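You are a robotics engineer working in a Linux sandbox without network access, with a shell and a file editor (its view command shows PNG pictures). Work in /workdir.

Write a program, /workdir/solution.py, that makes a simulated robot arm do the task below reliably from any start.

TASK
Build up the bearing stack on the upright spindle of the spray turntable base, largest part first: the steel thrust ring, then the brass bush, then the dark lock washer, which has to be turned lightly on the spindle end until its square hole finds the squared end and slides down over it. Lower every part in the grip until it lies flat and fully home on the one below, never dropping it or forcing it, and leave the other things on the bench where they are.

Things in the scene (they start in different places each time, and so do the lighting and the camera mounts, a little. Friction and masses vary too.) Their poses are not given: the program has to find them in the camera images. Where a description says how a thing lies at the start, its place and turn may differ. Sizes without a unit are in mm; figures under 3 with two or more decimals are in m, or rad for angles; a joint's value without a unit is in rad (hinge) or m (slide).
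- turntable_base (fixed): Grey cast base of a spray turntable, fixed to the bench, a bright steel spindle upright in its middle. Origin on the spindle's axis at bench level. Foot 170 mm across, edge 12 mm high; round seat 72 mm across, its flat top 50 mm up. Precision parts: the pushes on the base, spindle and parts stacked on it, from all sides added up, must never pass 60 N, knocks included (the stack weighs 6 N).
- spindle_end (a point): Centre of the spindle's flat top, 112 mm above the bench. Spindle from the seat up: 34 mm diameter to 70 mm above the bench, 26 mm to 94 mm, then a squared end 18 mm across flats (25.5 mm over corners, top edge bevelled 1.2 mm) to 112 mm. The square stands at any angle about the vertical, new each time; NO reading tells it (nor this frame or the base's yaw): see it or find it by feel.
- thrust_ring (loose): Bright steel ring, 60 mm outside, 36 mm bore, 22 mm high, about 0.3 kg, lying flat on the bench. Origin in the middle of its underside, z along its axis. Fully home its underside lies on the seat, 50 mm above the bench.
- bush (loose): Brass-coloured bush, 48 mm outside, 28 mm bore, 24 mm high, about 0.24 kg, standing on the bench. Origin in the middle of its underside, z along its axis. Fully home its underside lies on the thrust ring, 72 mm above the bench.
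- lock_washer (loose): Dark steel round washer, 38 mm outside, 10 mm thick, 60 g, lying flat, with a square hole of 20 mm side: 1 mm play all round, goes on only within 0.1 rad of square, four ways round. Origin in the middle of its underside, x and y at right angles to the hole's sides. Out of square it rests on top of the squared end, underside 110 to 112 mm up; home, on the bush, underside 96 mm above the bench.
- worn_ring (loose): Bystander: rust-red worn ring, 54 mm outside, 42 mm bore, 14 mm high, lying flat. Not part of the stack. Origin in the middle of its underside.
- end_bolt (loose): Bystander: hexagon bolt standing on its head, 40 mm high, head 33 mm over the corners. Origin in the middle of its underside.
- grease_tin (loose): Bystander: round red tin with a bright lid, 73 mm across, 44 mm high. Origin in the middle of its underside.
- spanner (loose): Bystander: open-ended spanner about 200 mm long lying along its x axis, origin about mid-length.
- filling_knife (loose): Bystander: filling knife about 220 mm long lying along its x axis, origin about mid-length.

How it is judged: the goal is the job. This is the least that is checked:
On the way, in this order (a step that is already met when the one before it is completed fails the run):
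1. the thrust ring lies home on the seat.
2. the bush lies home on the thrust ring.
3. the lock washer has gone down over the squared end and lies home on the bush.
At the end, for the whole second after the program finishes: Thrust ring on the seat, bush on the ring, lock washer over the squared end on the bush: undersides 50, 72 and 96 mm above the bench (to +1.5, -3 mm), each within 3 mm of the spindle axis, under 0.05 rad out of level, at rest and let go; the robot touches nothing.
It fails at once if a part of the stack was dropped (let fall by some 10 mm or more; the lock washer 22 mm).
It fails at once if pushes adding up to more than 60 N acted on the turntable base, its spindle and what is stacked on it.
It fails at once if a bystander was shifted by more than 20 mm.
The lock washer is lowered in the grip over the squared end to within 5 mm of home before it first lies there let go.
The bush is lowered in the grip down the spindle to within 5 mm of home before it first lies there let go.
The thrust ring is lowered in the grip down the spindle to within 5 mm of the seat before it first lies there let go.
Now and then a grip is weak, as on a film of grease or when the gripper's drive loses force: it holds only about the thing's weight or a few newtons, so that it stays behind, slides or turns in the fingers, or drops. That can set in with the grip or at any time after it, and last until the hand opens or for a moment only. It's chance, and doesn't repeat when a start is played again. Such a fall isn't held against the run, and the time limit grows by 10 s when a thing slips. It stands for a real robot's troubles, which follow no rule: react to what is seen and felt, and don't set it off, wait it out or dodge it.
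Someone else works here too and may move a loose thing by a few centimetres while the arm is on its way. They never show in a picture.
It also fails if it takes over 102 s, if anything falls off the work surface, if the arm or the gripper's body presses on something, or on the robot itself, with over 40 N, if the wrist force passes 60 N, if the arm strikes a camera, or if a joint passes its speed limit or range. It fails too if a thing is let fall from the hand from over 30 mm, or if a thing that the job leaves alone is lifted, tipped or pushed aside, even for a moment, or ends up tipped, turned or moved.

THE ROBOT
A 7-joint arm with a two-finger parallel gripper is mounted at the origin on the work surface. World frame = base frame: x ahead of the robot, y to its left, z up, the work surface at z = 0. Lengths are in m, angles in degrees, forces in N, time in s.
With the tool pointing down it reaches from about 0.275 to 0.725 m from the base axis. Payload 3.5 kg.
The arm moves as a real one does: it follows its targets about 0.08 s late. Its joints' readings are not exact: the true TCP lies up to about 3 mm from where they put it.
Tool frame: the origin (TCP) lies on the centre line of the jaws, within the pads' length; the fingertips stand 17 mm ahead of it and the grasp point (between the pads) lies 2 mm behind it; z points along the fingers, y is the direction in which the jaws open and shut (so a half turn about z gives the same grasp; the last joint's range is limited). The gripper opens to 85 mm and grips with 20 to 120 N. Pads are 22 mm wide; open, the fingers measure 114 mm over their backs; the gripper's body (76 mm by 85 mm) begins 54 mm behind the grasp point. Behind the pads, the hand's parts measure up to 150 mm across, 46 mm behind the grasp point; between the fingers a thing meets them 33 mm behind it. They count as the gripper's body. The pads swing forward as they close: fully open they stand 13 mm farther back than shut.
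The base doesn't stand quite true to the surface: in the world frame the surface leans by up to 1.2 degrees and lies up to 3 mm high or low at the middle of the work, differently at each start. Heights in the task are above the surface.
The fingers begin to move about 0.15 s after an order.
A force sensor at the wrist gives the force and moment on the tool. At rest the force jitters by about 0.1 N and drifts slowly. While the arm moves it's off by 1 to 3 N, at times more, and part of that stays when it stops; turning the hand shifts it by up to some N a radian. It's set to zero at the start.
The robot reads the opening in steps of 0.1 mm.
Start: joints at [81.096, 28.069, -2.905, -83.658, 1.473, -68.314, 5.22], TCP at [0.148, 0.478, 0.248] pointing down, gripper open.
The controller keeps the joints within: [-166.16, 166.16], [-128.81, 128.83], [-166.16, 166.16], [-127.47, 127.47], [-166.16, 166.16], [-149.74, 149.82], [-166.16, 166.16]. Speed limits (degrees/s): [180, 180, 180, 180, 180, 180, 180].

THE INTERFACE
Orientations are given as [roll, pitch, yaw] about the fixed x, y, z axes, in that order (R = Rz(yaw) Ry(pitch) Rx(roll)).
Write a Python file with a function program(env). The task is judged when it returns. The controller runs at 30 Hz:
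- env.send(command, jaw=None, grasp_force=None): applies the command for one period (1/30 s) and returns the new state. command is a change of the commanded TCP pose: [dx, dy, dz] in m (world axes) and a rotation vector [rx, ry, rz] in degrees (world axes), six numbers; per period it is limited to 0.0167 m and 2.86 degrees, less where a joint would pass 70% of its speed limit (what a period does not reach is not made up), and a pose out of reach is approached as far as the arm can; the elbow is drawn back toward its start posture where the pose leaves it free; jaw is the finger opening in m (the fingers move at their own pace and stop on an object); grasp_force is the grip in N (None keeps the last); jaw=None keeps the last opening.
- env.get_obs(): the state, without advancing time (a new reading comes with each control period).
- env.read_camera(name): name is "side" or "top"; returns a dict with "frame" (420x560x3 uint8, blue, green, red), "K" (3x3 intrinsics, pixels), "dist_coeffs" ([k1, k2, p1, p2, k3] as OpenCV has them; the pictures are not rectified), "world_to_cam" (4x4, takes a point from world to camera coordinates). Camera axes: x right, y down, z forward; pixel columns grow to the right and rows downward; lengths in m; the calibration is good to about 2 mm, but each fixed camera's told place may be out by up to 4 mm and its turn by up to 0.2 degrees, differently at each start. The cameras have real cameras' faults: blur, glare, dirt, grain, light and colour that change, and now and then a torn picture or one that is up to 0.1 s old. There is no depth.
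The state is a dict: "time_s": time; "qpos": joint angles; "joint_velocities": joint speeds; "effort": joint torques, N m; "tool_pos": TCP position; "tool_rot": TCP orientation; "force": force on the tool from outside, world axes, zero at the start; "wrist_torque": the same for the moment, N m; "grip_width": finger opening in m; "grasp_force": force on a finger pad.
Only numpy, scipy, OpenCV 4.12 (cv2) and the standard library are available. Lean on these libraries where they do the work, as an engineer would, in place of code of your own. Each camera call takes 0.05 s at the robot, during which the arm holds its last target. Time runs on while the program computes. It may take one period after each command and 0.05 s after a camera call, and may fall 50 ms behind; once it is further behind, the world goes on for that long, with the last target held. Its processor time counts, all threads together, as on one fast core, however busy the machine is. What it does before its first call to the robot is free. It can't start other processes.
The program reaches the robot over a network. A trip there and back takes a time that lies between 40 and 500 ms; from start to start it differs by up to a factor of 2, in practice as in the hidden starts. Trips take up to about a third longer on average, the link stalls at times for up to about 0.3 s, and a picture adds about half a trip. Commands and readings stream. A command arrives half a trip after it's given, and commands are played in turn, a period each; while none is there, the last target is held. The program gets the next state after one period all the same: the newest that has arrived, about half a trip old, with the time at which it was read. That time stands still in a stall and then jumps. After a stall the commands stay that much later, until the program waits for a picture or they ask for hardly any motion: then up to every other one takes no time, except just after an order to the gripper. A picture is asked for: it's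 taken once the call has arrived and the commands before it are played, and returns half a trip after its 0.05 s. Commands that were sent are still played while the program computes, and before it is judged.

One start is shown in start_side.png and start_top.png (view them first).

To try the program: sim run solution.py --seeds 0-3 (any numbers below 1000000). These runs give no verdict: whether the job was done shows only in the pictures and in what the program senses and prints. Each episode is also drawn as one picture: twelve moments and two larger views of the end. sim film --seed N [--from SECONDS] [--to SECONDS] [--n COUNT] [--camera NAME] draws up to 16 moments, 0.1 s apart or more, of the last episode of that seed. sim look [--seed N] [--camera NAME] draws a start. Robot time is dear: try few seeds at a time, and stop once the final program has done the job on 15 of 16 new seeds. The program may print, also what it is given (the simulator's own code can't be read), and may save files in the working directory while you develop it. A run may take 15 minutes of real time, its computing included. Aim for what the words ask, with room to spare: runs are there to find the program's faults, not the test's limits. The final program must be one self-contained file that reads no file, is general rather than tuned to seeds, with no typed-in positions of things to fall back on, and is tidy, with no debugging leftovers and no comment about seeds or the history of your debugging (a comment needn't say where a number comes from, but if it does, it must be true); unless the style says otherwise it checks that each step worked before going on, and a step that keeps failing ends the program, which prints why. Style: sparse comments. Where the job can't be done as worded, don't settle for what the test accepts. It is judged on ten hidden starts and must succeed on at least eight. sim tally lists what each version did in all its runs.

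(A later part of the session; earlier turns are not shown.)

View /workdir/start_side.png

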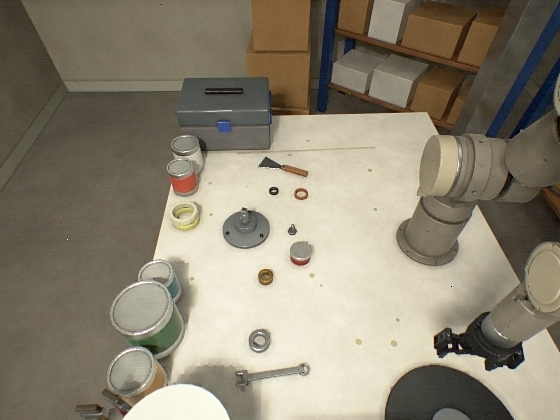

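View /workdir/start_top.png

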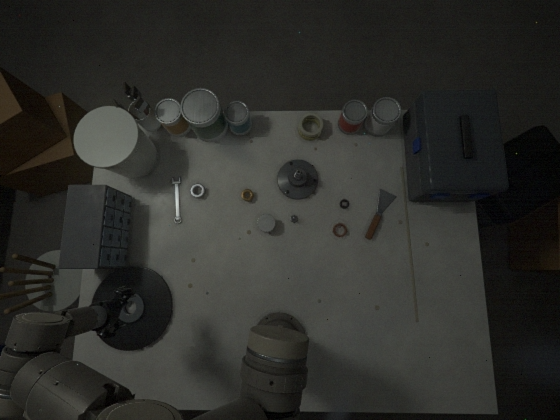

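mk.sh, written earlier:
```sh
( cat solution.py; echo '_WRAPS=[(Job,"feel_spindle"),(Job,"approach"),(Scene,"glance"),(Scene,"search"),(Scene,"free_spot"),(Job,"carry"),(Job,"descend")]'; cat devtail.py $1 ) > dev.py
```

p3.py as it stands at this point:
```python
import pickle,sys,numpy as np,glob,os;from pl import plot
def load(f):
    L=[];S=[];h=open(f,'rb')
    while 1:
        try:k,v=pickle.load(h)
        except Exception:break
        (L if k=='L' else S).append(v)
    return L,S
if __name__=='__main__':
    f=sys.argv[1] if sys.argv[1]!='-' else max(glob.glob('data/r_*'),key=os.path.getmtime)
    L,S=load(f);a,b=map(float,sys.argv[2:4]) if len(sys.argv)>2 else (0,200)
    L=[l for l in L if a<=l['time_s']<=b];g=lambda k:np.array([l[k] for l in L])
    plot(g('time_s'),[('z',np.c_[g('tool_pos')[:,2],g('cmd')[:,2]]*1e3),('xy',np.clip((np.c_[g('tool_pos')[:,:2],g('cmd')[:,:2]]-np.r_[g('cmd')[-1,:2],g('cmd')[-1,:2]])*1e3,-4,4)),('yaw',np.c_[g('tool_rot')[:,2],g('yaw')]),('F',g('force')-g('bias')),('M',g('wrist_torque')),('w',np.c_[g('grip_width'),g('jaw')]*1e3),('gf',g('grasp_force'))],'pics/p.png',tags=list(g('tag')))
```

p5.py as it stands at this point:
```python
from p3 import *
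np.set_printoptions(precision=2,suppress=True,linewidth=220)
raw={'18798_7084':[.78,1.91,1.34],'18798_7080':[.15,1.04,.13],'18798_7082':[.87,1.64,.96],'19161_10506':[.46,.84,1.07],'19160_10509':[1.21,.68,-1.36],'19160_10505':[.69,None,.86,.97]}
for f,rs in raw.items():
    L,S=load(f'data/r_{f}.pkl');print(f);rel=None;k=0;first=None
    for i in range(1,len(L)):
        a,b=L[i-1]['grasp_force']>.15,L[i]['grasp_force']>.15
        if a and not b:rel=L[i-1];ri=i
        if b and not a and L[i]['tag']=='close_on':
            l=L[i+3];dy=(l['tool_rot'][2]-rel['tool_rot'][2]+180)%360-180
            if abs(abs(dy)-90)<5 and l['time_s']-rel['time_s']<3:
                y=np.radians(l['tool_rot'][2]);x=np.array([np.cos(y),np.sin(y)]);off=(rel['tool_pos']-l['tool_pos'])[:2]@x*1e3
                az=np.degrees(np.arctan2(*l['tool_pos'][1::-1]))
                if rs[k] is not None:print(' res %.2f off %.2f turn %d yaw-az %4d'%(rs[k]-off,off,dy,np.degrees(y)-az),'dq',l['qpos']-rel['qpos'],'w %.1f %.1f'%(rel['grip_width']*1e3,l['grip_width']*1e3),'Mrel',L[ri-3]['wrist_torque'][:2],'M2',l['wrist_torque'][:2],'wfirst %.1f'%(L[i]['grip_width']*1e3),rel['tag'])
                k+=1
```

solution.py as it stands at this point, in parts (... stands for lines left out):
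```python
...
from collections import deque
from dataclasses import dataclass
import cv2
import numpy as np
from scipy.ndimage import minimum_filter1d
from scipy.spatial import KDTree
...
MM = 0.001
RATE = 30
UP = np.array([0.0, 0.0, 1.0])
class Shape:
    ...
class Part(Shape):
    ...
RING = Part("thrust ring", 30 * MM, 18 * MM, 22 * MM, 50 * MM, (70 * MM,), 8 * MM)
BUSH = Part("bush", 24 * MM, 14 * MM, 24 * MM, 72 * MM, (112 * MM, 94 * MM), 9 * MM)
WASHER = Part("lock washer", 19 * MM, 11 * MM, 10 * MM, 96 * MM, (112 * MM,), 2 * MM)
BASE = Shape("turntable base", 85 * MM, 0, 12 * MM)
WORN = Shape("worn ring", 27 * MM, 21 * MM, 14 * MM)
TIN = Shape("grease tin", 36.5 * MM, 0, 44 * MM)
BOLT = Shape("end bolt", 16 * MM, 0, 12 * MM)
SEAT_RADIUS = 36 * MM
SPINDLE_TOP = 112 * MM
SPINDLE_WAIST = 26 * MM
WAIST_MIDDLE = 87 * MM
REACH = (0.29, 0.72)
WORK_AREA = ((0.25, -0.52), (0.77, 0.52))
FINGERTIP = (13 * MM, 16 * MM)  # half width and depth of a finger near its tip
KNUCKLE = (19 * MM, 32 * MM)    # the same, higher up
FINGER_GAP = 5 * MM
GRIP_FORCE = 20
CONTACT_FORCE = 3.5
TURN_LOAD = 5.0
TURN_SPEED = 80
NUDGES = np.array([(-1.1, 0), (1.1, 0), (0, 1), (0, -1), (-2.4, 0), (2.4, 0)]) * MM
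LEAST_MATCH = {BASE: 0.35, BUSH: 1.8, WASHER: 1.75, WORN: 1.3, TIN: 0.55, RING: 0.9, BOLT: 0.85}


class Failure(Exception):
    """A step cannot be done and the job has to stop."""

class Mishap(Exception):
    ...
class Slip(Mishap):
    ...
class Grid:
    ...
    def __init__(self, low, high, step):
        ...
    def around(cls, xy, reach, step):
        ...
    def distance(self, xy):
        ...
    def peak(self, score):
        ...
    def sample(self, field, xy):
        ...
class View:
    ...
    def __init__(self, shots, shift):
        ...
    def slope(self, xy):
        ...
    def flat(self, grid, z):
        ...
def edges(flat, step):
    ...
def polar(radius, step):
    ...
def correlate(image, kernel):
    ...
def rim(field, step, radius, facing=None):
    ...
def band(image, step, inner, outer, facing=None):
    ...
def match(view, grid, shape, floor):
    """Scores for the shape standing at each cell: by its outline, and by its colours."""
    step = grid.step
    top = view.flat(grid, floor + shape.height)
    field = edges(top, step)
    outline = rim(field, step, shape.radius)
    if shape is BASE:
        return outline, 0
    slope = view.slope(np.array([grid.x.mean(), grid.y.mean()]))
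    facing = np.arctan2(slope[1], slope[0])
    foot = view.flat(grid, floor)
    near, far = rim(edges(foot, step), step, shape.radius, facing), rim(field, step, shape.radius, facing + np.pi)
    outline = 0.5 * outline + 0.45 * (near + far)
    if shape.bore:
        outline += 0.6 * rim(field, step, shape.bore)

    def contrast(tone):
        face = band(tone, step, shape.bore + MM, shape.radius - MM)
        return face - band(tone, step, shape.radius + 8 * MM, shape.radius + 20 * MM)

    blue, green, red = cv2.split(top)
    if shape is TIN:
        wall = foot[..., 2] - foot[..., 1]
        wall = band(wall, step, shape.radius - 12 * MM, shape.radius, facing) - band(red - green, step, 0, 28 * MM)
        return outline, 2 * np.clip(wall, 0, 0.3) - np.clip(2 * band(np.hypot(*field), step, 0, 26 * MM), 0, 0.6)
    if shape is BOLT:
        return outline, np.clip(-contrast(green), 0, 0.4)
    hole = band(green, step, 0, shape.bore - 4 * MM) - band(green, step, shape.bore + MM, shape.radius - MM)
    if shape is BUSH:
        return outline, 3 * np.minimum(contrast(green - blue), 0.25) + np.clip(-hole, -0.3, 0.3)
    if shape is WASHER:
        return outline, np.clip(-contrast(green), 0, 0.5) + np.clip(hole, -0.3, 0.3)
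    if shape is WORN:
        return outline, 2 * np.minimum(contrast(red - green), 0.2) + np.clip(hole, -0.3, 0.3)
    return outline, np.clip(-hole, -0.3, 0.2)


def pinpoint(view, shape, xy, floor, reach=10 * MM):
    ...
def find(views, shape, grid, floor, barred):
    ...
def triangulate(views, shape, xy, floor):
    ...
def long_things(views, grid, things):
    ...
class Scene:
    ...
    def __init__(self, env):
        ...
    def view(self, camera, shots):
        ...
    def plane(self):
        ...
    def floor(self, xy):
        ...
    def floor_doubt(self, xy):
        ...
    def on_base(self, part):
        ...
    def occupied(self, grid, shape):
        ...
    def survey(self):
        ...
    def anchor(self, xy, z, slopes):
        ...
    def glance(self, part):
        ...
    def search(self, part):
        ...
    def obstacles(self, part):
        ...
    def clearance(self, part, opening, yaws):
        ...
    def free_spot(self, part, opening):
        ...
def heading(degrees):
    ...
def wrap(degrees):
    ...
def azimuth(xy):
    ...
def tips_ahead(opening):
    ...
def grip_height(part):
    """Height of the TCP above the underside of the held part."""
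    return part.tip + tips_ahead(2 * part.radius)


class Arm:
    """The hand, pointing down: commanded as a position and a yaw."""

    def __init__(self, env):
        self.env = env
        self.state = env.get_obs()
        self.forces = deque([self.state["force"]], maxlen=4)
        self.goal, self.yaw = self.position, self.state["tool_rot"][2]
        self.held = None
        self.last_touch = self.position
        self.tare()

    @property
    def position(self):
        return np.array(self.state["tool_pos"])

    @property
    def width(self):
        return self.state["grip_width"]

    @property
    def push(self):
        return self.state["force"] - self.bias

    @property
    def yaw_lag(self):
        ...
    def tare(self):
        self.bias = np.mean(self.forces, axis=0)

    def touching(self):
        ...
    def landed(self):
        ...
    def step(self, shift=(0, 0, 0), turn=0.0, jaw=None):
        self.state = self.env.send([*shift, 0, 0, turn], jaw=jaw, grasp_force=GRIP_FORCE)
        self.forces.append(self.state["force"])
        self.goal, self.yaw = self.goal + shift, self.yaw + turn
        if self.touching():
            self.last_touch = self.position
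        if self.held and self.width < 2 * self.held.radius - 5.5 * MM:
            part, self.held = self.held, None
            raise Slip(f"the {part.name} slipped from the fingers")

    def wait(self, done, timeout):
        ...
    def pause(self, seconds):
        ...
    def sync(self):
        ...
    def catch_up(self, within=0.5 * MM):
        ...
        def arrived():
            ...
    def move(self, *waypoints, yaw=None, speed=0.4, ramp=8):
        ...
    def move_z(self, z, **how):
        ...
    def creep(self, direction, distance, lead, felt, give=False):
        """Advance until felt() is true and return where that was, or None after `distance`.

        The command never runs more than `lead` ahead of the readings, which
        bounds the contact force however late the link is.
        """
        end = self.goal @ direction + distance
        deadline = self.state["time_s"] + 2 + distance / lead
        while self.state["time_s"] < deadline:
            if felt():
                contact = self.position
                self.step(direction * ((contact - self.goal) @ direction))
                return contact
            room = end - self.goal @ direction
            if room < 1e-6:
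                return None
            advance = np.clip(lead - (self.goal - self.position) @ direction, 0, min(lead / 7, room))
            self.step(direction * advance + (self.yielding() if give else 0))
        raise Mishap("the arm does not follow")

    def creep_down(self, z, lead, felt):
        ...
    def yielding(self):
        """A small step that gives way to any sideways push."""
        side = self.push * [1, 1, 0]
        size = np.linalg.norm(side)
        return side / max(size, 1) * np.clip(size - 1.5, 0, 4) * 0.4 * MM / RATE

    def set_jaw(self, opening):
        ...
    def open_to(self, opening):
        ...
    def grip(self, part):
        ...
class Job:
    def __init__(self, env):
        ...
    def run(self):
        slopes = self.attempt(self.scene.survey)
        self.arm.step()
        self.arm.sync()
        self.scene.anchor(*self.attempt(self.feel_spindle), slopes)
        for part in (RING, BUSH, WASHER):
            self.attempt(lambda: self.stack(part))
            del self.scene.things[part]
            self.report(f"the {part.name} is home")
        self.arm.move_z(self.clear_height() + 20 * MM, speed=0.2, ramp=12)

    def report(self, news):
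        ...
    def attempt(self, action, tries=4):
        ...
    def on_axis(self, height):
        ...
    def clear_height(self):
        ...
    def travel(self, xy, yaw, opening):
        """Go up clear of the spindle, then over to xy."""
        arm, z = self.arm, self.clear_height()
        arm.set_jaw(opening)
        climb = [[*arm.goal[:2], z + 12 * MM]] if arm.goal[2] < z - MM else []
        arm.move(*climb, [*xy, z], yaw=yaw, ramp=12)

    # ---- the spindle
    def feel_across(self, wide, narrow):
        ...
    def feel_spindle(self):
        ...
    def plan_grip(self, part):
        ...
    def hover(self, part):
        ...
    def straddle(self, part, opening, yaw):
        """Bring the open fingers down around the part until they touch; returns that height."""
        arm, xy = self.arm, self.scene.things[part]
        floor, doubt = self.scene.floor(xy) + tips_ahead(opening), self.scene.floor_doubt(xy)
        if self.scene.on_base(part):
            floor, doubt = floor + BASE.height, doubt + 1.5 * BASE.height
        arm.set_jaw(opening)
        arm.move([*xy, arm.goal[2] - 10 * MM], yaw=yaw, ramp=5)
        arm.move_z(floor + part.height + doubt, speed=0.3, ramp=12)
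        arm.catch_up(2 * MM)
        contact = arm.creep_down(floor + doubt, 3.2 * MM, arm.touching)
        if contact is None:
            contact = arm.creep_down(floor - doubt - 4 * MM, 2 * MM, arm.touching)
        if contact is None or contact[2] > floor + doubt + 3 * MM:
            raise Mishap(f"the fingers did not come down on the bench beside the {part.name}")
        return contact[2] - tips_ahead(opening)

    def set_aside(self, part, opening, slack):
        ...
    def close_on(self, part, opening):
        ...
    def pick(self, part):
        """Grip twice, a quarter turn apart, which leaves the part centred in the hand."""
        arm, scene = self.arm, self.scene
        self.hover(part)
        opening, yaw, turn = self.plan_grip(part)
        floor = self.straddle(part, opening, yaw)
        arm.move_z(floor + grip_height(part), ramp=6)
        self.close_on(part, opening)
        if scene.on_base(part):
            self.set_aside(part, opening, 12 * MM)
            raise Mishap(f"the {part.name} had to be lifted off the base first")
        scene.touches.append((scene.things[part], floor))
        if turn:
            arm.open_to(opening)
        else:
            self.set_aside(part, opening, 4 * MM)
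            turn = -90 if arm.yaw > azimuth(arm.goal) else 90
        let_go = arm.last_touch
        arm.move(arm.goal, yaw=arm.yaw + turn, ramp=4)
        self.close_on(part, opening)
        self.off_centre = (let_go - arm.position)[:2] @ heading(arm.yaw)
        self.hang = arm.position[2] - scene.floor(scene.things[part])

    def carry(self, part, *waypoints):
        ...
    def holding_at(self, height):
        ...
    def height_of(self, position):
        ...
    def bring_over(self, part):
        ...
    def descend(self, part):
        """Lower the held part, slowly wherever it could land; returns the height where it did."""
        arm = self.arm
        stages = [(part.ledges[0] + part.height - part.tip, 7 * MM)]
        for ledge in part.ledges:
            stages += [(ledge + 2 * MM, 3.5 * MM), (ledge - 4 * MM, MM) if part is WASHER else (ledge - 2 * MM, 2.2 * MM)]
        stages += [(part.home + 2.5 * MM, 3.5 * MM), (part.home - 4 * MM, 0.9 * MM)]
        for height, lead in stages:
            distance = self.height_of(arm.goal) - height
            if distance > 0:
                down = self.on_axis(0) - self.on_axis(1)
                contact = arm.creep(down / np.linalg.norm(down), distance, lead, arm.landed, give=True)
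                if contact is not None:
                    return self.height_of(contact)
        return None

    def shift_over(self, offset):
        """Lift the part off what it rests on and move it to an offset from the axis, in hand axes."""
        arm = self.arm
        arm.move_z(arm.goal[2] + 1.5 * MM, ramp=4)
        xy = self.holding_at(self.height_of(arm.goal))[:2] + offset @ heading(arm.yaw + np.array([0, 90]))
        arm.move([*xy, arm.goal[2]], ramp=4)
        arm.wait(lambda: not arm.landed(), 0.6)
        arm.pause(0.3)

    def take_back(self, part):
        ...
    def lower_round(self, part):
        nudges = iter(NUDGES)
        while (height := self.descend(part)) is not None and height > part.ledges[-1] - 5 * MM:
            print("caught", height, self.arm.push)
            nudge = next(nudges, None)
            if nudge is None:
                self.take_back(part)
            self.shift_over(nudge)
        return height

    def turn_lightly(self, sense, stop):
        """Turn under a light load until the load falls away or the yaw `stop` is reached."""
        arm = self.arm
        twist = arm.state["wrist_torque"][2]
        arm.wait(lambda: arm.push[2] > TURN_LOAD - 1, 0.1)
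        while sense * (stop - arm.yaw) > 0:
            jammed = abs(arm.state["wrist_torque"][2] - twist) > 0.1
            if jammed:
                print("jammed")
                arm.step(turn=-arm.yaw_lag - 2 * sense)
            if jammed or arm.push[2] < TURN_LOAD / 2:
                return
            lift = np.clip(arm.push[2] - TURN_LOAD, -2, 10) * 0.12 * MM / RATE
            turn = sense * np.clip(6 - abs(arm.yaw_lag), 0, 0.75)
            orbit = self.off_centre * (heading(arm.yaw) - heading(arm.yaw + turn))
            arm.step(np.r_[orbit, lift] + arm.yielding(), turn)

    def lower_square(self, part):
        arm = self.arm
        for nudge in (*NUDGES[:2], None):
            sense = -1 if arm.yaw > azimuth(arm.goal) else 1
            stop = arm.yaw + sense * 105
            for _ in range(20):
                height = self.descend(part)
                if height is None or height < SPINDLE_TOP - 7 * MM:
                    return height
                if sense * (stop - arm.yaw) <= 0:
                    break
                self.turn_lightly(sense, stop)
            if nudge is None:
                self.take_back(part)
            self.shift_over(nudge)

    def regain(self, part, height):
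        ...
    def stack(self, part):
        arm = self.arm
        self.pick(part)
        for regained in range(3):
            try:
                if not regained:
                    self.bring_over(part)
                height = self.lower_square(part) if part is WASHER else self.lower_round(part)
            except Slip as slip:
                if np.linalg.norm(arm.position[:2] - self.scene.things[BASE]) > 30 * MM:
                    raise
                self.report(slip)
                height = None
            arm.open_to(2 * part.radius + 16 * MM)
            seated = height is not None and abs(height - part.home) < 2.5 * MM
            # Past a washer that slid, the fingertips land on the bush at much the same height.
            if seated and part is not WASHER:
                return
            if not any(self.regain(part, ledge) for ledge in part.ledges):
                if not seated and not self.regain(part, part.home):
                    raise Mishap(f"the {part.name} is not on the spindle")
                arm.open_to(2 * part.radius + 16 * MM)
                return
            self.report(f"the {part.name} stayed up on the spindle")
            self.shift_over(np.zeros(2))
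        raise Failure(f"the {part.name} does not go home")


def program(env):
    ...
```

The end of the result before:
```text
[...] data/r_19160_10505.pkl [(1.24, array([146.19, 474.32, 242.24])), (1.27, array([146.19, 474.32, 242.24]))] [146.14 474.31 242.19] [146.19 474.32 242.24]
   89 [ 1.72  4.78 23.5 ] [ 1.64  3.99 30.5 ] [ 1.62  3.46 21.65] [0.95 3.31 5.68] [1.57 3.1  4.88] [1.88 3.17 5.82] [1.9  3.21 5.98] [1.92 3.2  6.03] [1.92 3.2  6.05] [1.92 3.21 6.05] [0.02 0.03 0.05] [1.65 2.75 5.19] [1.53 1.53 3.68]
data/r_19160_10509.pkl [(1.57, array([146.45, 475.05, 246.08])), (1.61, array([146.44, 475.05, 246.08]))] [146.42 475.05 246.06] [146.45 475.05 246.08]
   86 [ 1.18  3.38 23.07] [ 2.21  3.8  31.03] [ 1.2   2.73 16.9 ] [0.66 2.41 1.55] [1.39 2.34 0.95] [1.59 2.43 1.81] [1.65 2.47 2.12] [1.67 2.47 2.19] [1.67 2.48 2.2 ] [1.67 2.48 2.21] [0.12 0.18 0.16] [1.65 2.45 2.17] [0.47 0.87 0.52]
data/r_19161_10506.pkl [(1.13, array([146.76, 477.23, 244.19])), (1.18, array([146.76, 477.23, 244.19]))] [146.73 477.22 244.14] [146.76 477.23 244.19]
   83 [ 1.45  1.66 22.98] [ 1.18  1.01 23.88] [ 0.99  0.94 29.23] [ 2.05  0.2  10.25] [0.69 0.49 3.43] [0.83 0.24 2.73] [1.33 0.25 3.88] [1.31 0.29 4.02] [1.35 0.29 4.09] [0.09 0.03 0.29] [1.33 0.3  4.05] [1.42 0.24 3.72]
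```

```bash
cd /workdir; python3 - <<'E'
s=open('solution.py').read()
def R(a,b):
    global s
    assert s.count(a)==1,(a,s.count(a));s=s.replace(a,b)
R('''        slopes = self.attempt(self.scene.survey)
        self.arm.step()
''','''        self.arm.step()  # the arm settles on its commanded pose once commands arrive
        slopes = self.attempt(self.scene.survey)
        self.arm.step()
''')
R('''        arm.set_jaw(opening)
        climb = [[*arm.goal[:2], z + 12 * MM]] if arm.goal[2] < z - MM else []
        arm.move(*climb, [*xy, z], yaw=yaw, ramp=12)
''','''        climb = [[*arm.goal[:2], z + 12 * MM]] if arm.goal[2] < z - MM else []
        arm.move(*climb, [*xy, z], yaw=yaw, ramp=12)
        arm.set_jaw(opening)
''')
R("@ heading(arm.yaw)\n        self.hang","@ heading(arm.yaw) + TURN_DRIFT\n        self.hang")
R("NUDGES = np","TURN_DRIFT = 0.5 * MM  # mean offset along the pads that a quarter turn leaves and the readings miss\nNUDGES = np")
R("    return outline, np.clip(-hole, -0.3, 0.2)","    return outline, np.clip(-hole, -0.3, 0.2) - 2 * np.clip(contrast(red - blue) - 0.25, 0, 0.3)")
R('''            print("caught", height, self.arm.push)
''','''            self.report(f"the {part.name} caught {height / MM:.0f} mm up")
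''')
R('''                print("jammed")
''','')
open('solution.py','w').write(s)
E
sh mk.sh; sim run dev.py --seeds 7-14 | grep -v -e ' carry' -e drawn -e plane -e printed
```

```text
seed 7: ran (81.79 s, 0.27 s of it while the program computed)
  peaks (forces smoothed over 0.04 s; joint_speed as a share of its limit): {'wrist_N': 23.2, 'joint_speed': 0.41}
    data/r_19663_13838.pkl
       15.8 feel_spindle [] [600.81 151.21] 4.25 
       17.4 glance ['thrust ring'] True [473.11 298.87]
       21.1 straddle ['thrust ring'] 6.15 
       30.8 descend ['thrust ring'] 50.47 
    31.1 s: the thrust ring is home
       33.3 glance ['bush'] True [ 471.45 -207.5 ]
       38.2 straddle ['bush'] -2.24 
       51.9 descend ['bush'] 72.82 
    52.3 s: the bush is home
       54.7 glance ['lock washer'] True [ 578.97 -339.43]
       57.5 straddle ['lock washer'] -4.01 
    60.9 s: the lock washer slipped from the fingers
       63.1 glance ['lock washer'] True [ 576.56 -337.26]
       65.8 straddle ['lock washer'] -4.0 
       72.9 descend ['lock washer'] 111.99 
       75.0 descend ['lock washer'] 110.59 
       77.5 descend ['lock washer'] 96.24 
    79.3 s: the lock washer is home
seed 8: ran (71.09 s, 0.2 s of it while the program computed)
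  peaks (forces smoothed over 0.04 s; joint_speed as a share of its limit): {'wrist_N': 25.88, 'joint_speed': 0.41}; upsets: ['thrust_ring was moved 16 mm at 2.8 s']
    data/r_19663_13843.pkl
       17.6 feel_spindle [] [633.56  36.99] -2.25 
       18.9 glance ['thrust ring'] True [600.87 204.29]
       22.7 straddle ['thrust ring'] -2.2 
       34.7 descend ['thrust ring'] 49.99 
    35.0 s: the thrust ring is home
       36.7 glance ['bush'] True [422.67 233.92]
       40.6 straddle ['bush'] -0.83 
       52.2 descend ['bush'] 71.76 
    52.6 s: the bush is home
       54.2 glance ['lock washer'] True [ 613.34 -238.6 ]
       57.1 straddle ['lock washer'] -1.65 
       63.5 descend ['lock washer'] 110.91 
       64.0 descend ['lock washer'] 110.53 
       65.2 descend ['lock washer'] 106.49 
       67.0 descend ['lock washer'] 95.78 
    68.8 s: the lock washer is home
seed 9: ran (66.28 s, 0.17 s of it while the program computed)
  peaks (forces smoothed over 0.04 s; joint_speed as a share of its limit): {'wrist_N': 16.6, 'joint_speed': 0.63}; upsets: ['thrust_ring was moved 22 mm at 15.1 s']
    data/r_19663_13841.pkl
       14.2 feel_spindle [] [532.3  -99.38] -1.42 
       15.8 glance ['thrust ring'] True [606.91 192.05]
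       20.1 straddle ['thrust ring'] -4.18 
       29.9 descend ['thrust ring'] 50.6 
    30.3 s: the thrust ring is home
       32.4 glance ['bush'] True [410.98 313.97]
       36.0 straddle ['bush'] -2.69 
       47.9 descend ['bush'] 71.91 
    48.3 s: the bush is home
       49.8 glance ['lock washer'] True [ 680.17 -230.91]
       52.5 straddle ['lock washer'] -2.45 
       62.2 descend ['lock washer'] 96.2 
    63.9 s: the lock washer is home
seed 10: ran (69.03 s, 0.33 s of it while the program computed)
  peaks (forces smoothed over 0.04 s; joint_speed as a share of its limit): {'wrist_N': 15.62, 'joint_speed': 0.52}
    data/r_19663_13844.pkl
       15.8 feel_spindle [] [604.25 -42.06] -0.99 
       17.6 glance ['thrust ring'] True [ 499.72 -311.24]
       21.8 straddle ['thrust ring'] -1.4 
       31.6 descend ['thrust ring'] 50.14 
    32.0 s: the thrust ring is home
       33.7 glance ['bush'] True [ 695.36 -190.57]
       37.9 straddle ['bush'] -3.01 
       47.8 descend ['bush'] 72.71 
    48.2 s: the bush is home
       50.2 glance ['lock washer'] True [575.67 362.95]
       53.1 straddle ['lock washer'] 2.72 
       60.2 descend ['lock washer'] 111.51 
       60.8 descend ['lock washer'] 111.33 
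       61.7 descend ['lock washer'] 110.57 
       64.7 descend ['lock washer'] 95.85 
    66.6 s: the lock washer is home
seed 11: ran (80.08 s, 0.26 s of it while the program computed)
  peaks (forces smoothed over 0.04 s; joint_speed as a share of its limit): {'wrist_N': 22.59, 'joint_speed': 0.41}
    data/r_19885_15876.pkl
       16.3 feel_spindle [] [ 635.16 -108.46] -2.06 
       18.5 glance ['thrust ring'] True [528.51 369.51]
       23.9 straddle ['thrust ring'] -6.01 
       24.7 free_spot ['thrust ring'] [532.51 361.51] 
       37.1 descend ['thrust ring'] 50.04 
    37.5 s: the thrust ring is home
       39.6 glance ['bush'] True [ 392.67 -361.77]
       44.2 straddle ['bush'] -1.87 
       56.6 descend ['bush'] 72.23 
    57.1 s: the bush is home
       59.0 glance ['lock washer'] True [557.45 232.22]
       61.8 straddle ['lock washer'] -4.85 
       69.4 descend ['lock washer'] 111.55 
       70.0 descend ['lock washer'] 111.7 
       72.5 descend ['lock washer'] 110.77 
       75.6 descend ['lock washer'] 96.05 
    77.5 s: the lock washer is home
seed 12: ran (69.63 s, 0.33 s of it while the program computed)
  peaks (forces smoothed over 0.04 s; joint_speed as a share of its limit): {'wrist_N': 21.08, 'joint_speed': 0.54}
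    data/r_19898_16404.pkl
       15.1 feel_spindle [] [583.71  -6.52] 1.33 
       16.7 glance ['thrust ring'] True [ 524.97 -180.85]
       20.4 straddle ['thrust ring'] 2.33 
       30.5 descend ['thrust ring'] 49.92 
    31.0 s: the thrust ring is home
       32.8 glance ['bush'] True [697.63 133.63]
       36.7 straddle ['bush'] 1.48 
       37.4 free_spot ['bush'] [593.63 161.63] 
       49.0 descend ['bush'] 72.99 
    49.5 s: the bush is home
       51.4 glance ['lock washer'] True [416.75 292.77]
       55.0 straddle ['lock washer'] -3.36 
       64.9 descend ['lock washer'] 94.28 
    67.0 s: the lock washer is home
seed 13: ran (84.03 s, 0.24 s of it while the program computed)
  peaks (forces smoothed over 0.04 s; joint_speed as a share of its limit): {'wrist_N': 21.5, 'joint_speed': 0.41}; upsets: ['thrust_ring was moved 32 mm at 19.3 s']
    data/r_19899_16407.pkl
       18.2 feel_spindle [] [635.41 -86.61] -2.71 
       20.3 glance ['thrust ring'] True [564.58 325.44]
       26.6 straddle ['thrust ring'] 0.75 
       39.8 descend ['thrust ring'] 50.07 
    40.1 s: the thrust ring is home
       41.9 glance ['bush'] True [601.47 190.42]
       45.8 straddle ['bush'] -0.62 
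    49.4 s: the bush slipped from the fingers
       50.5 glance ['bush'] True [598.89 189.31]
       54.2 straddle ['bush'] -0.54 
       65.5 descend ['bush'] 72.14 
    65.9 s: the bush is home
       67.6 glance ['lock washer'] True [ 625.03 -323.12]
       70.4 straddle ['lock washer'] -3.76 
       79.5 descend ['lock washer'] 95.71 
    81.5 s: the lock washer is home
seed 14: ran (71.7 s, 0.21 s of it while the program computed)
  peaks (forces smoothed over 0.04 s; joint_speed as a share of its limit): {'wrist_N': 18.38, 'joint_speed': 0.42}
    data/r_19957_17111.pkl
       15.3 feel_spindle [] [665.58 104.12] -0.53 
       17.4 glance ['thrust ring'] True [ 504.99 -297.6 ]
       21.6 straddle ['thrust ring'] 1.07 
       31.7 descend ['thrust ring'] 49.81 
    32.1 s: the thrust ring is home
       34.0 glance ['bush'] True [ 533.45 -175.23]
       37.6 straddle ['bush'] 0.81 
       48.0 descend ['bush'] 72.01 
    48.4 s: the bush is home
       51.5 glance ['lock washer'] True [521.88 367.06]
       54.9 straddle ['lock washer'] -3.72 
       61.7 descend ['lock washer'] 111.44 
       62.8 descend ['lock washer'] 111.31 
       63.4 descend ['lock washer'] 111.17 
       64.1 descend ['lock washer'] 110.16 
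       67.2 descend ['lock washer'] 95.69 
    69.2 s: the lock washer is home
8 run
```

```bash
cd /workdir; sed -i "s/('gf',g('grasp_force'))/('Mz',g('wrist_torque')[:,2]),('gf',g('grasp_force'))/" p3.py; python3 p3.py data/r_19663_13843.pkl 62.5 67.4; cp pics/p.png pics/p1.png; python3 p3.py data/r_19898_16404.pkl 54 65.2
```

View /workdir/pics/p1.png

View /workdir/pics/p.png

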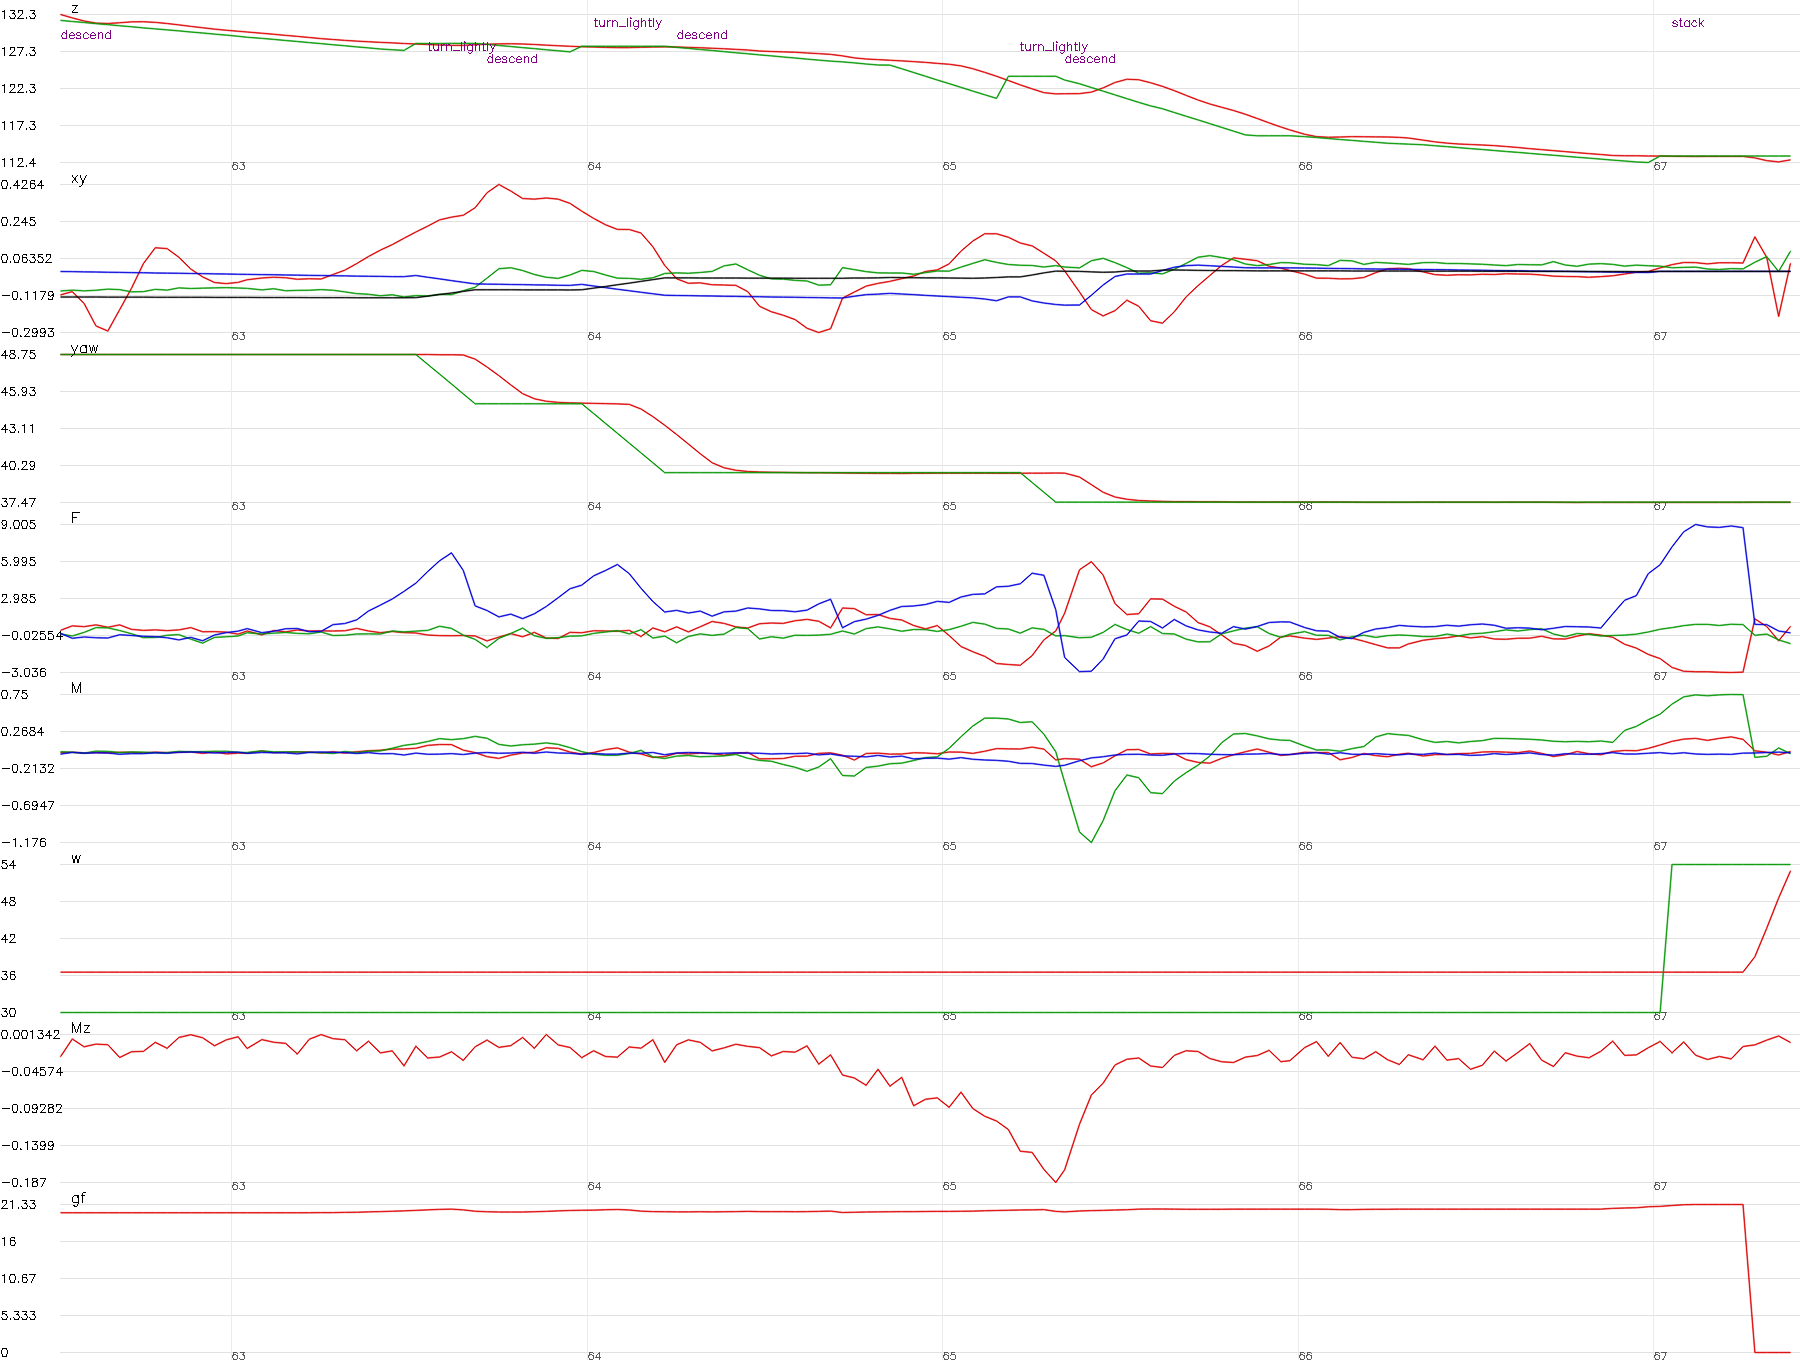

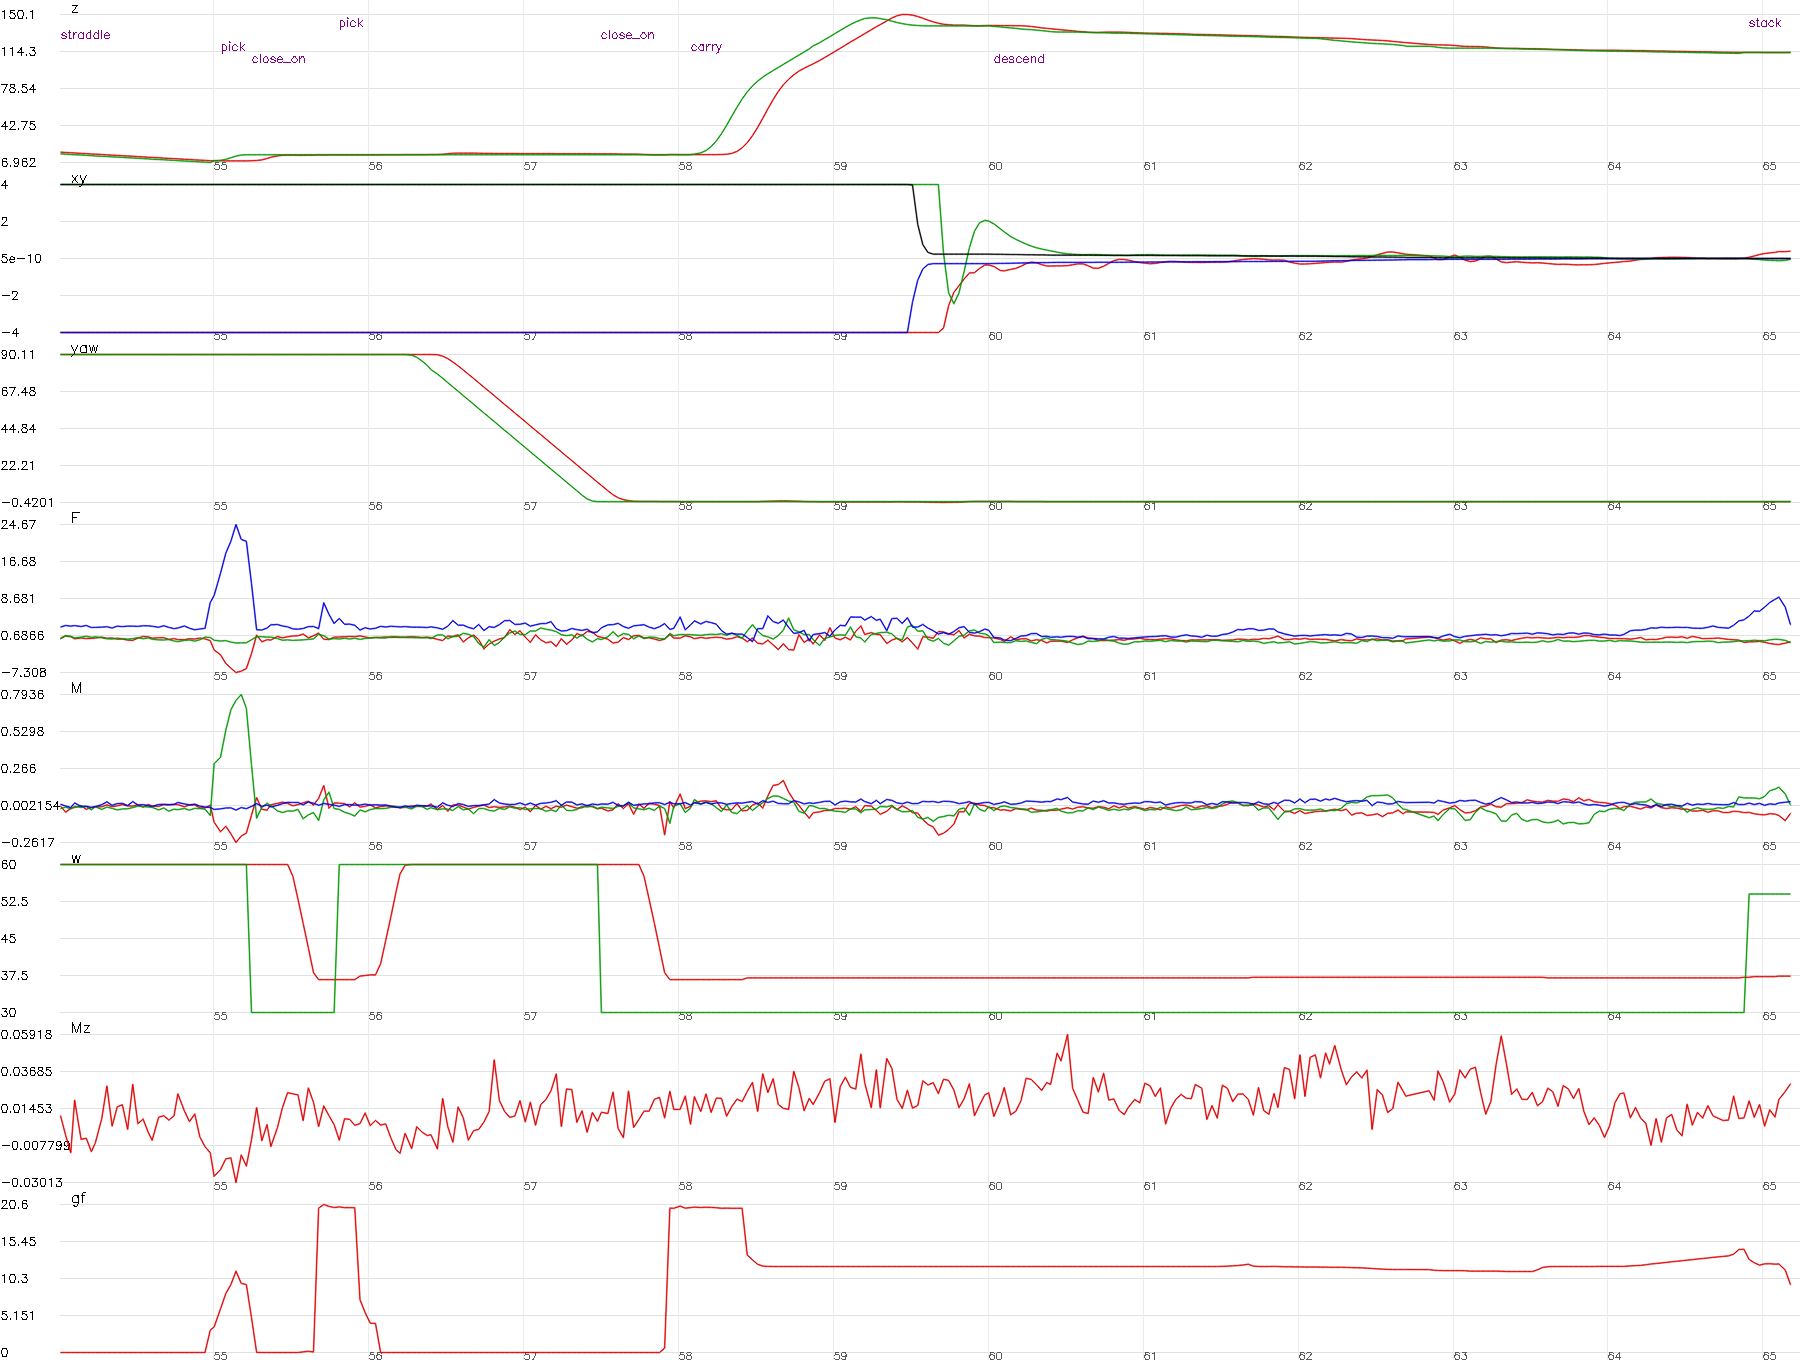

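```bash
cd /workdir; python3 - <<'E'
from p3 import *
for f,t,xy in(('18798_7080',16.5,(527,198)),('18798_7082',3.2,(415,-208)),('19663_13843',2.8,(601,204)),('19663_13841',15.1,(607,192)),('19899_16407',19.3,(565,325))):
    L,S=load(f'data/r_{f}.pkl');l=min(L,key=lambda l:abs(l['time_s']-t));d=l['tool_pos']*1e3-[*xy,0];print(np.hypot(*d[:2]),np.linalg.norm(d),[round(s[1],2) for s in S[4:6]])
s=open('solution.py').read()
def R(a,b):
    global s
    assert s.count(a)==1,(a,s.count(a));s=s.replace(a,b)
R('''        self.forces = deque([self.state["force"]], maxlen=4)
''','''        self.loads = deque([self.load], maxlen=4)
''')
R('''    @property
    def push(self):
        return self.state["force"] - self.bias
''','''    @property
    def load(self):
        return np.r_[self.state["force"], self.state["wrist_torque"][2]]

    @property
    def push(self):
        return (self.load - self.bias)[:3]

    @property
    def twist(self):
        return (self.load - self.bias)[3]
''')
R("np.mean(self.forces, axis=0)","np.mean(self.loads, axis=0)")
R('self.forces.append(self.state["force"])','self.loads.append(self.load)')
R('''            self.step(direction * advance + (self.yielding() if give else 0))
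''','''            aside, turn = self.yielding() if give else (0, 0)
            self.step(direction * advance + aside, turn)
''')
R('''        """A small step that gives way to any sideways push."""
        side = self.push * [1, 1, 0]
        size = np.linalg.norm(side)
        return side / max(size, 1) * np.clip(size - 1.5, 0, 4) * 0.4 * MM / RATE
''','''        """A small shift and turn that give way to any sideways push or twist."""
        side = self.push * [1, 1, 0]
        size = np.linalg.norm(side)
        shift = side / max(size, 1) * np.clip(size - 1.5, 0, 4) * 0.4 * MM / RATE
        return shift, np.sign(self.twist) * 0.25 * (abs(self.twist) > 0.045 and abs(self.yaw_lag) < 2)
''')
R('''    def shift_over(self, offset):''','''    def ease_down(self, part):
        """Descend, and wherever the bore binds short of home let the hand give way and go on."""
        height = self.descend(part)
        while height is not None and part.home + HOME_TOLERANCE < height < part.ledges[-1] - LEDGE_TOLERANCE:
            self.arm.step(UP * 0.3 * MM)
            for _ in range(RATE // 2):
                self.arm.step(*self.arm.yielding())
            before, height = height, self.descend(part)
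            if height is not None and height > before - 0.5 * MM:
                break
        return height

    def shift_over(self, offset):''')
R("(height := self.descend(part)) is not None and height > part.ledges[-1] - 5 * MM","(height := self.ease_down(part)) is not None and height > part.ledges[-1] - LEDGE_TOLERANCE")
R('''                height = self.descend(part)
                if height is None or height < SPINDLE_TOP - 7 * MM:''','''                height = self.ease_down(part)
                if height is None or height < SPINDLE_TOP - LEDGE_TOLERANCE:''')
R("abs(height - part.home) < 2.5 * MM","abs(height - part.home) < HOME_TOLERANCE")
R("(part.home + 2.5 * MM, 3.5 * MM)","(part.home + HOME_TOLERANCE, 3.5 * MM)")
R("REACH = (","HOME_TOLERANCE = 2.5 * MM\nLEDGE_TOLERANCE = 4 * MM\nREACH = (")
R('''        twist = arm.state["wrist_torque"][2]
''','')
R('''abs(arm.state["wrist_torque"][2] - twist) > 0.1''','-sense * arm.twist > 0.12')
R("np.r_[orbit, lift] + arm.yielding(), turn","np.r_[orbit, lift] + arm.yielding()[0], turn")
open('solution.py','w').write(s)
E
cat > inj.py <<'E'

_send=_Env.send;_st=dict(n=0,done=False)
def _inj(s,c,**k):
    a=s.job.arm;p=a.held
    if p is _PART and not _st['done'] and BASE in s.job.scene.things:
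        d=np.linalg.norm(a.goal[:2]-s.job.scene.things[BASE]);z=a.goal[2]
        if _COND(d,z):_st.update(done=True,n=7);k['jaw']=2*p.radius+.004;_st['p']=p;print('INJECT',round(a.state['time_s'],1))
    elif _st['n']:
        _st['n']-=1
        if not _st['n']:k['jaw']=2*_st['p'].radius-.008
    return _send(s,c,**k)
_Env.send=_inj
E
mk(){ (echo "_PART=$2;_COND=lambda d,z:$3"; cat inj.py) > tmp.py; sh mk.sh tmp.py; mv dev.py dev$1.py; }
mk A BUSH "d<.2 and z>.08"; mk B WASHER "d<.13 and z>.08"; mk C RING "d<.005 and z<.11"
cat > tmp.py <<'E'

_pk=Job.pick;_n=[0]
def _pick(self,part):
    _pk(self,part)
    if part is BUSH:self.off_centre+=2.2*MM
    if part is WASHER:self.off_centre-=1.0*MM
Job.pick=_pick
_ls=Job.lower_square
def _lsq(self,part):
    _n[0]+=1
    if _n[0]==1:self.descend(part);print('INJECT: let go on top');return None
    return _ls(self,part)
Job.lower_square=_lsq
E
sh mk.sh tmp.py; mv dev.py devD.py
for x in A:9 B:10 C:12 D:14; do sim run dev${x%:*}.py --seeds ${x#*:} | grep -v -e ' carry'  -e plane -e printed; done
```

```text
123.56671960769785 195.40610699889402 [17.1, 17.33]
251.8954079125416 296.64889768187436 [17.07, 17.24]
103.48401411727554 201.70487487715872 [18.75, 18.93]
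116.85896802287591 191.2937185158939 [15.63, 15.8]
212.15173387408134 261.260992629908 [20.07, 20.31]
seed 9: ran (88.9 s, 0.33 s of it while the program computed)
  peaks (forces smoothed over 0.04 s; joint_speed as a share of its limit): {'wrist_N': 20.05, 'joint_speed': 0.6}; upsets: ['thrust_ring was moved 22 mm at 15.2 s']
    data/r_20291_23110.pkl
       14.3 feel_spindle [] [532.29 -99.38] -1.39 
       15.9 glance ['thrust ring'] True [606.91 192.04]
       20.2 straddle ['thrust ring'] -4.18 
       30.2 descend ['thrust ring'] 50.59 
    30.6 s: the thrust ring is home
       32.6 glance ['bush'] True [410.97 313.96]
       36.3 straddle ['bush'] -2.76 
    INJECT 40.7
    41.3 s: the bush slipped from the fingers
       44.6 glance ['bush'] True [526.01  31.98]
       48.3 straddle ['bush'] -1.98 
       49.0 free_spot ['bush'] [582.01  39.98] 
    53.8 s: the bush slipped from the fingers
       54.8 glance ['bush'] True [578.65  39.87]
       58.8 straddle ['bush'] -2.97 
       72.1 descend ['bush'] 72.35 
    72.5 s: the bush is home
       74.0 glance ['lock washer'] True [ 680.16 -230.91]
       76.6 straddle ['lock washer'] -2.4 
       84.7 descend ['lock washer'] 96.53 
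    86.4 s: the lock washer is home
seed 9 drawn, picture: /workdir/pics/film_30_9.png
1 run
seed 10: ran (88.15 s, 0.35 s of it while the program computed)
  peaks (forces smoothed over 0.04 s; joint_speed as a share of its limit): {'wrist_N': 17.79, 'joint_speed': 0.48}
    data/r_20594_24230.pkl
       15.6 feel_spindle [] [604.24 -42.04] -0.97 
       17.5 glance ['thrust ring'] True [ 499.71 -311.22]
       21.6 straddle ['thrust ring'] -1.43 
       31.5 descend ['thrust ring'] 50.1 
    31.9 s: the thrust ring is home
       33.6 glance ['bush'] True [ 695.35 -190.56]
       37.7 straddle ['bush'] -3.02 
       47.7 descend ['bush'] 72.67 
    48.1 s: the bush is home
       50.1 glance ['lock washer'] True [575.66 362.97]
       53.0 straddle ['lock washer'] 2.72 
    INJECT 57.3
    57.9 s: the lock washer slipped from the fingers
    62.6 s: the lock washer is not on the spindle
       63.8 glance ['lock washer'] False [604.2  -36.48]
    63.3 s: the lock washer is not where it was
       66.9 search ['lock washer'] None [592.62 142.27]
       71.4 straddle ['lock washer'] 0.95 
       77.8 descend ['lock washer'] 111.5 
       78.3 descend ['lock washer'] 111.54 
       79.3 descend ['lock washer'] 111.6 
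       80.6 descend ['lock washer'] 110.93 
       83.8 descend ['lock washer'] 95.96 
    85.7 s: the lock washer is home
seed 10 drawn, picture: /workdir/pics/film_31_10.png
1 run
seed 12: ran (78.42 s, 0.3 s of it while the program computed)
  peaks (forces smoothed over 0.04 s; joint_speed as a share of its limit): {'wrist_N': 21.15, 'joint_speed': 0.54}
    data/r_20864_25432.pkl
       15.1 feel_spindle [] [583.72  -6.52] 1.31 
       16.6 glance ['thrust ring'] True [ 524.98 -180.86]
       20.4 straddle ['thrust ring'] 2.24 
    INJECT 26.3
       26.6 descend ['thrust ring'] 83.69 
    26.6 s: the thrust ring caught 84 mm up
    26.9 s: the thrust ring slipped from the fingers
    33.1 s: the thrust ring is home
       34.9 glance ['bush'] True [697.64 133.62]
       38.8 straddle ['bush'] 1.47 
       39.5 free_spot ['bush'] [593.64 161.62] 
       51.6 descend ['bush'] 73.02 
    52.0 s: the bush is home
       53.9 glance ['lock washer'] True [416.76 292.77]
       57.6 straddle ['lock washer'] -3.37 
       64.9 descend ['lock washer'] 110.84 
       65.6 descend ['lock washer'] 111.46 
       69.3 descend ['lock washer'] 111.33 
       70.3 descend ['lock washer'] 110.61 
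       73.5 descend ['lock washer'] 96.69 
    75.8 s: the lock washer is home
seed 12 drawn, picture: /workdir/pics/film_32_12.png
1 run
seed 14: ran (76.5 s, 0.28 s of it while the program computed)
  peaks (forces smoothed over 0.04 s; joint_speed as a share of its limit): {'wrist_N': 18.67, 'joint_speed': 0.42}
    data/r_21093_26346.pkl
       15.3 feel_spindle [] [665.49 104.13] -0.53 
       17.4 glance ['thrust ring'] True [ 504.9  -297.59]
       21.6 straddle ['thrust ring'] 1.07 
       31.7 descend ['thrust ring'] 49.81 
    32.1 s: the thrust ring is home
       34.0 glance ['bush'] True [ 533.37 -175.22]
       37.6 straddle ['bush'] 0.8 
       45.7 descend ['bush'] 93.53 
    45.7 s: the bush caught 94 mm up
       46.7 descend ['bush'] 93.4 
    46.7 s: the bush caught 93 mm up
       50.0 descend ['bush'] 72.01 
    50.4 s: the bush is home
       53.5 glance ['lock washer'] True [521.79 367.07]
       57.0 straddle ['lock washer'] -3.77 
       65.0 descend ['lock washer'] 104.66 
    INJECT: let go on top
    66.3 s: the lock washer stayed up on the spindle
       67.5 descend ['lock washer'] 112.7 
       68.2 descend ['lock washer'] 112.47 
       68.6 descend ['lock washer'] 112.5 
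       69.5 descend ['lock washer'] 111.75 
       72.3 descend ['lock washer'] 97.22 
    74.1 s: the lock washer is home
seed 14 drawn, picture: /workdir/pics/film_33_14.png
1 run
```

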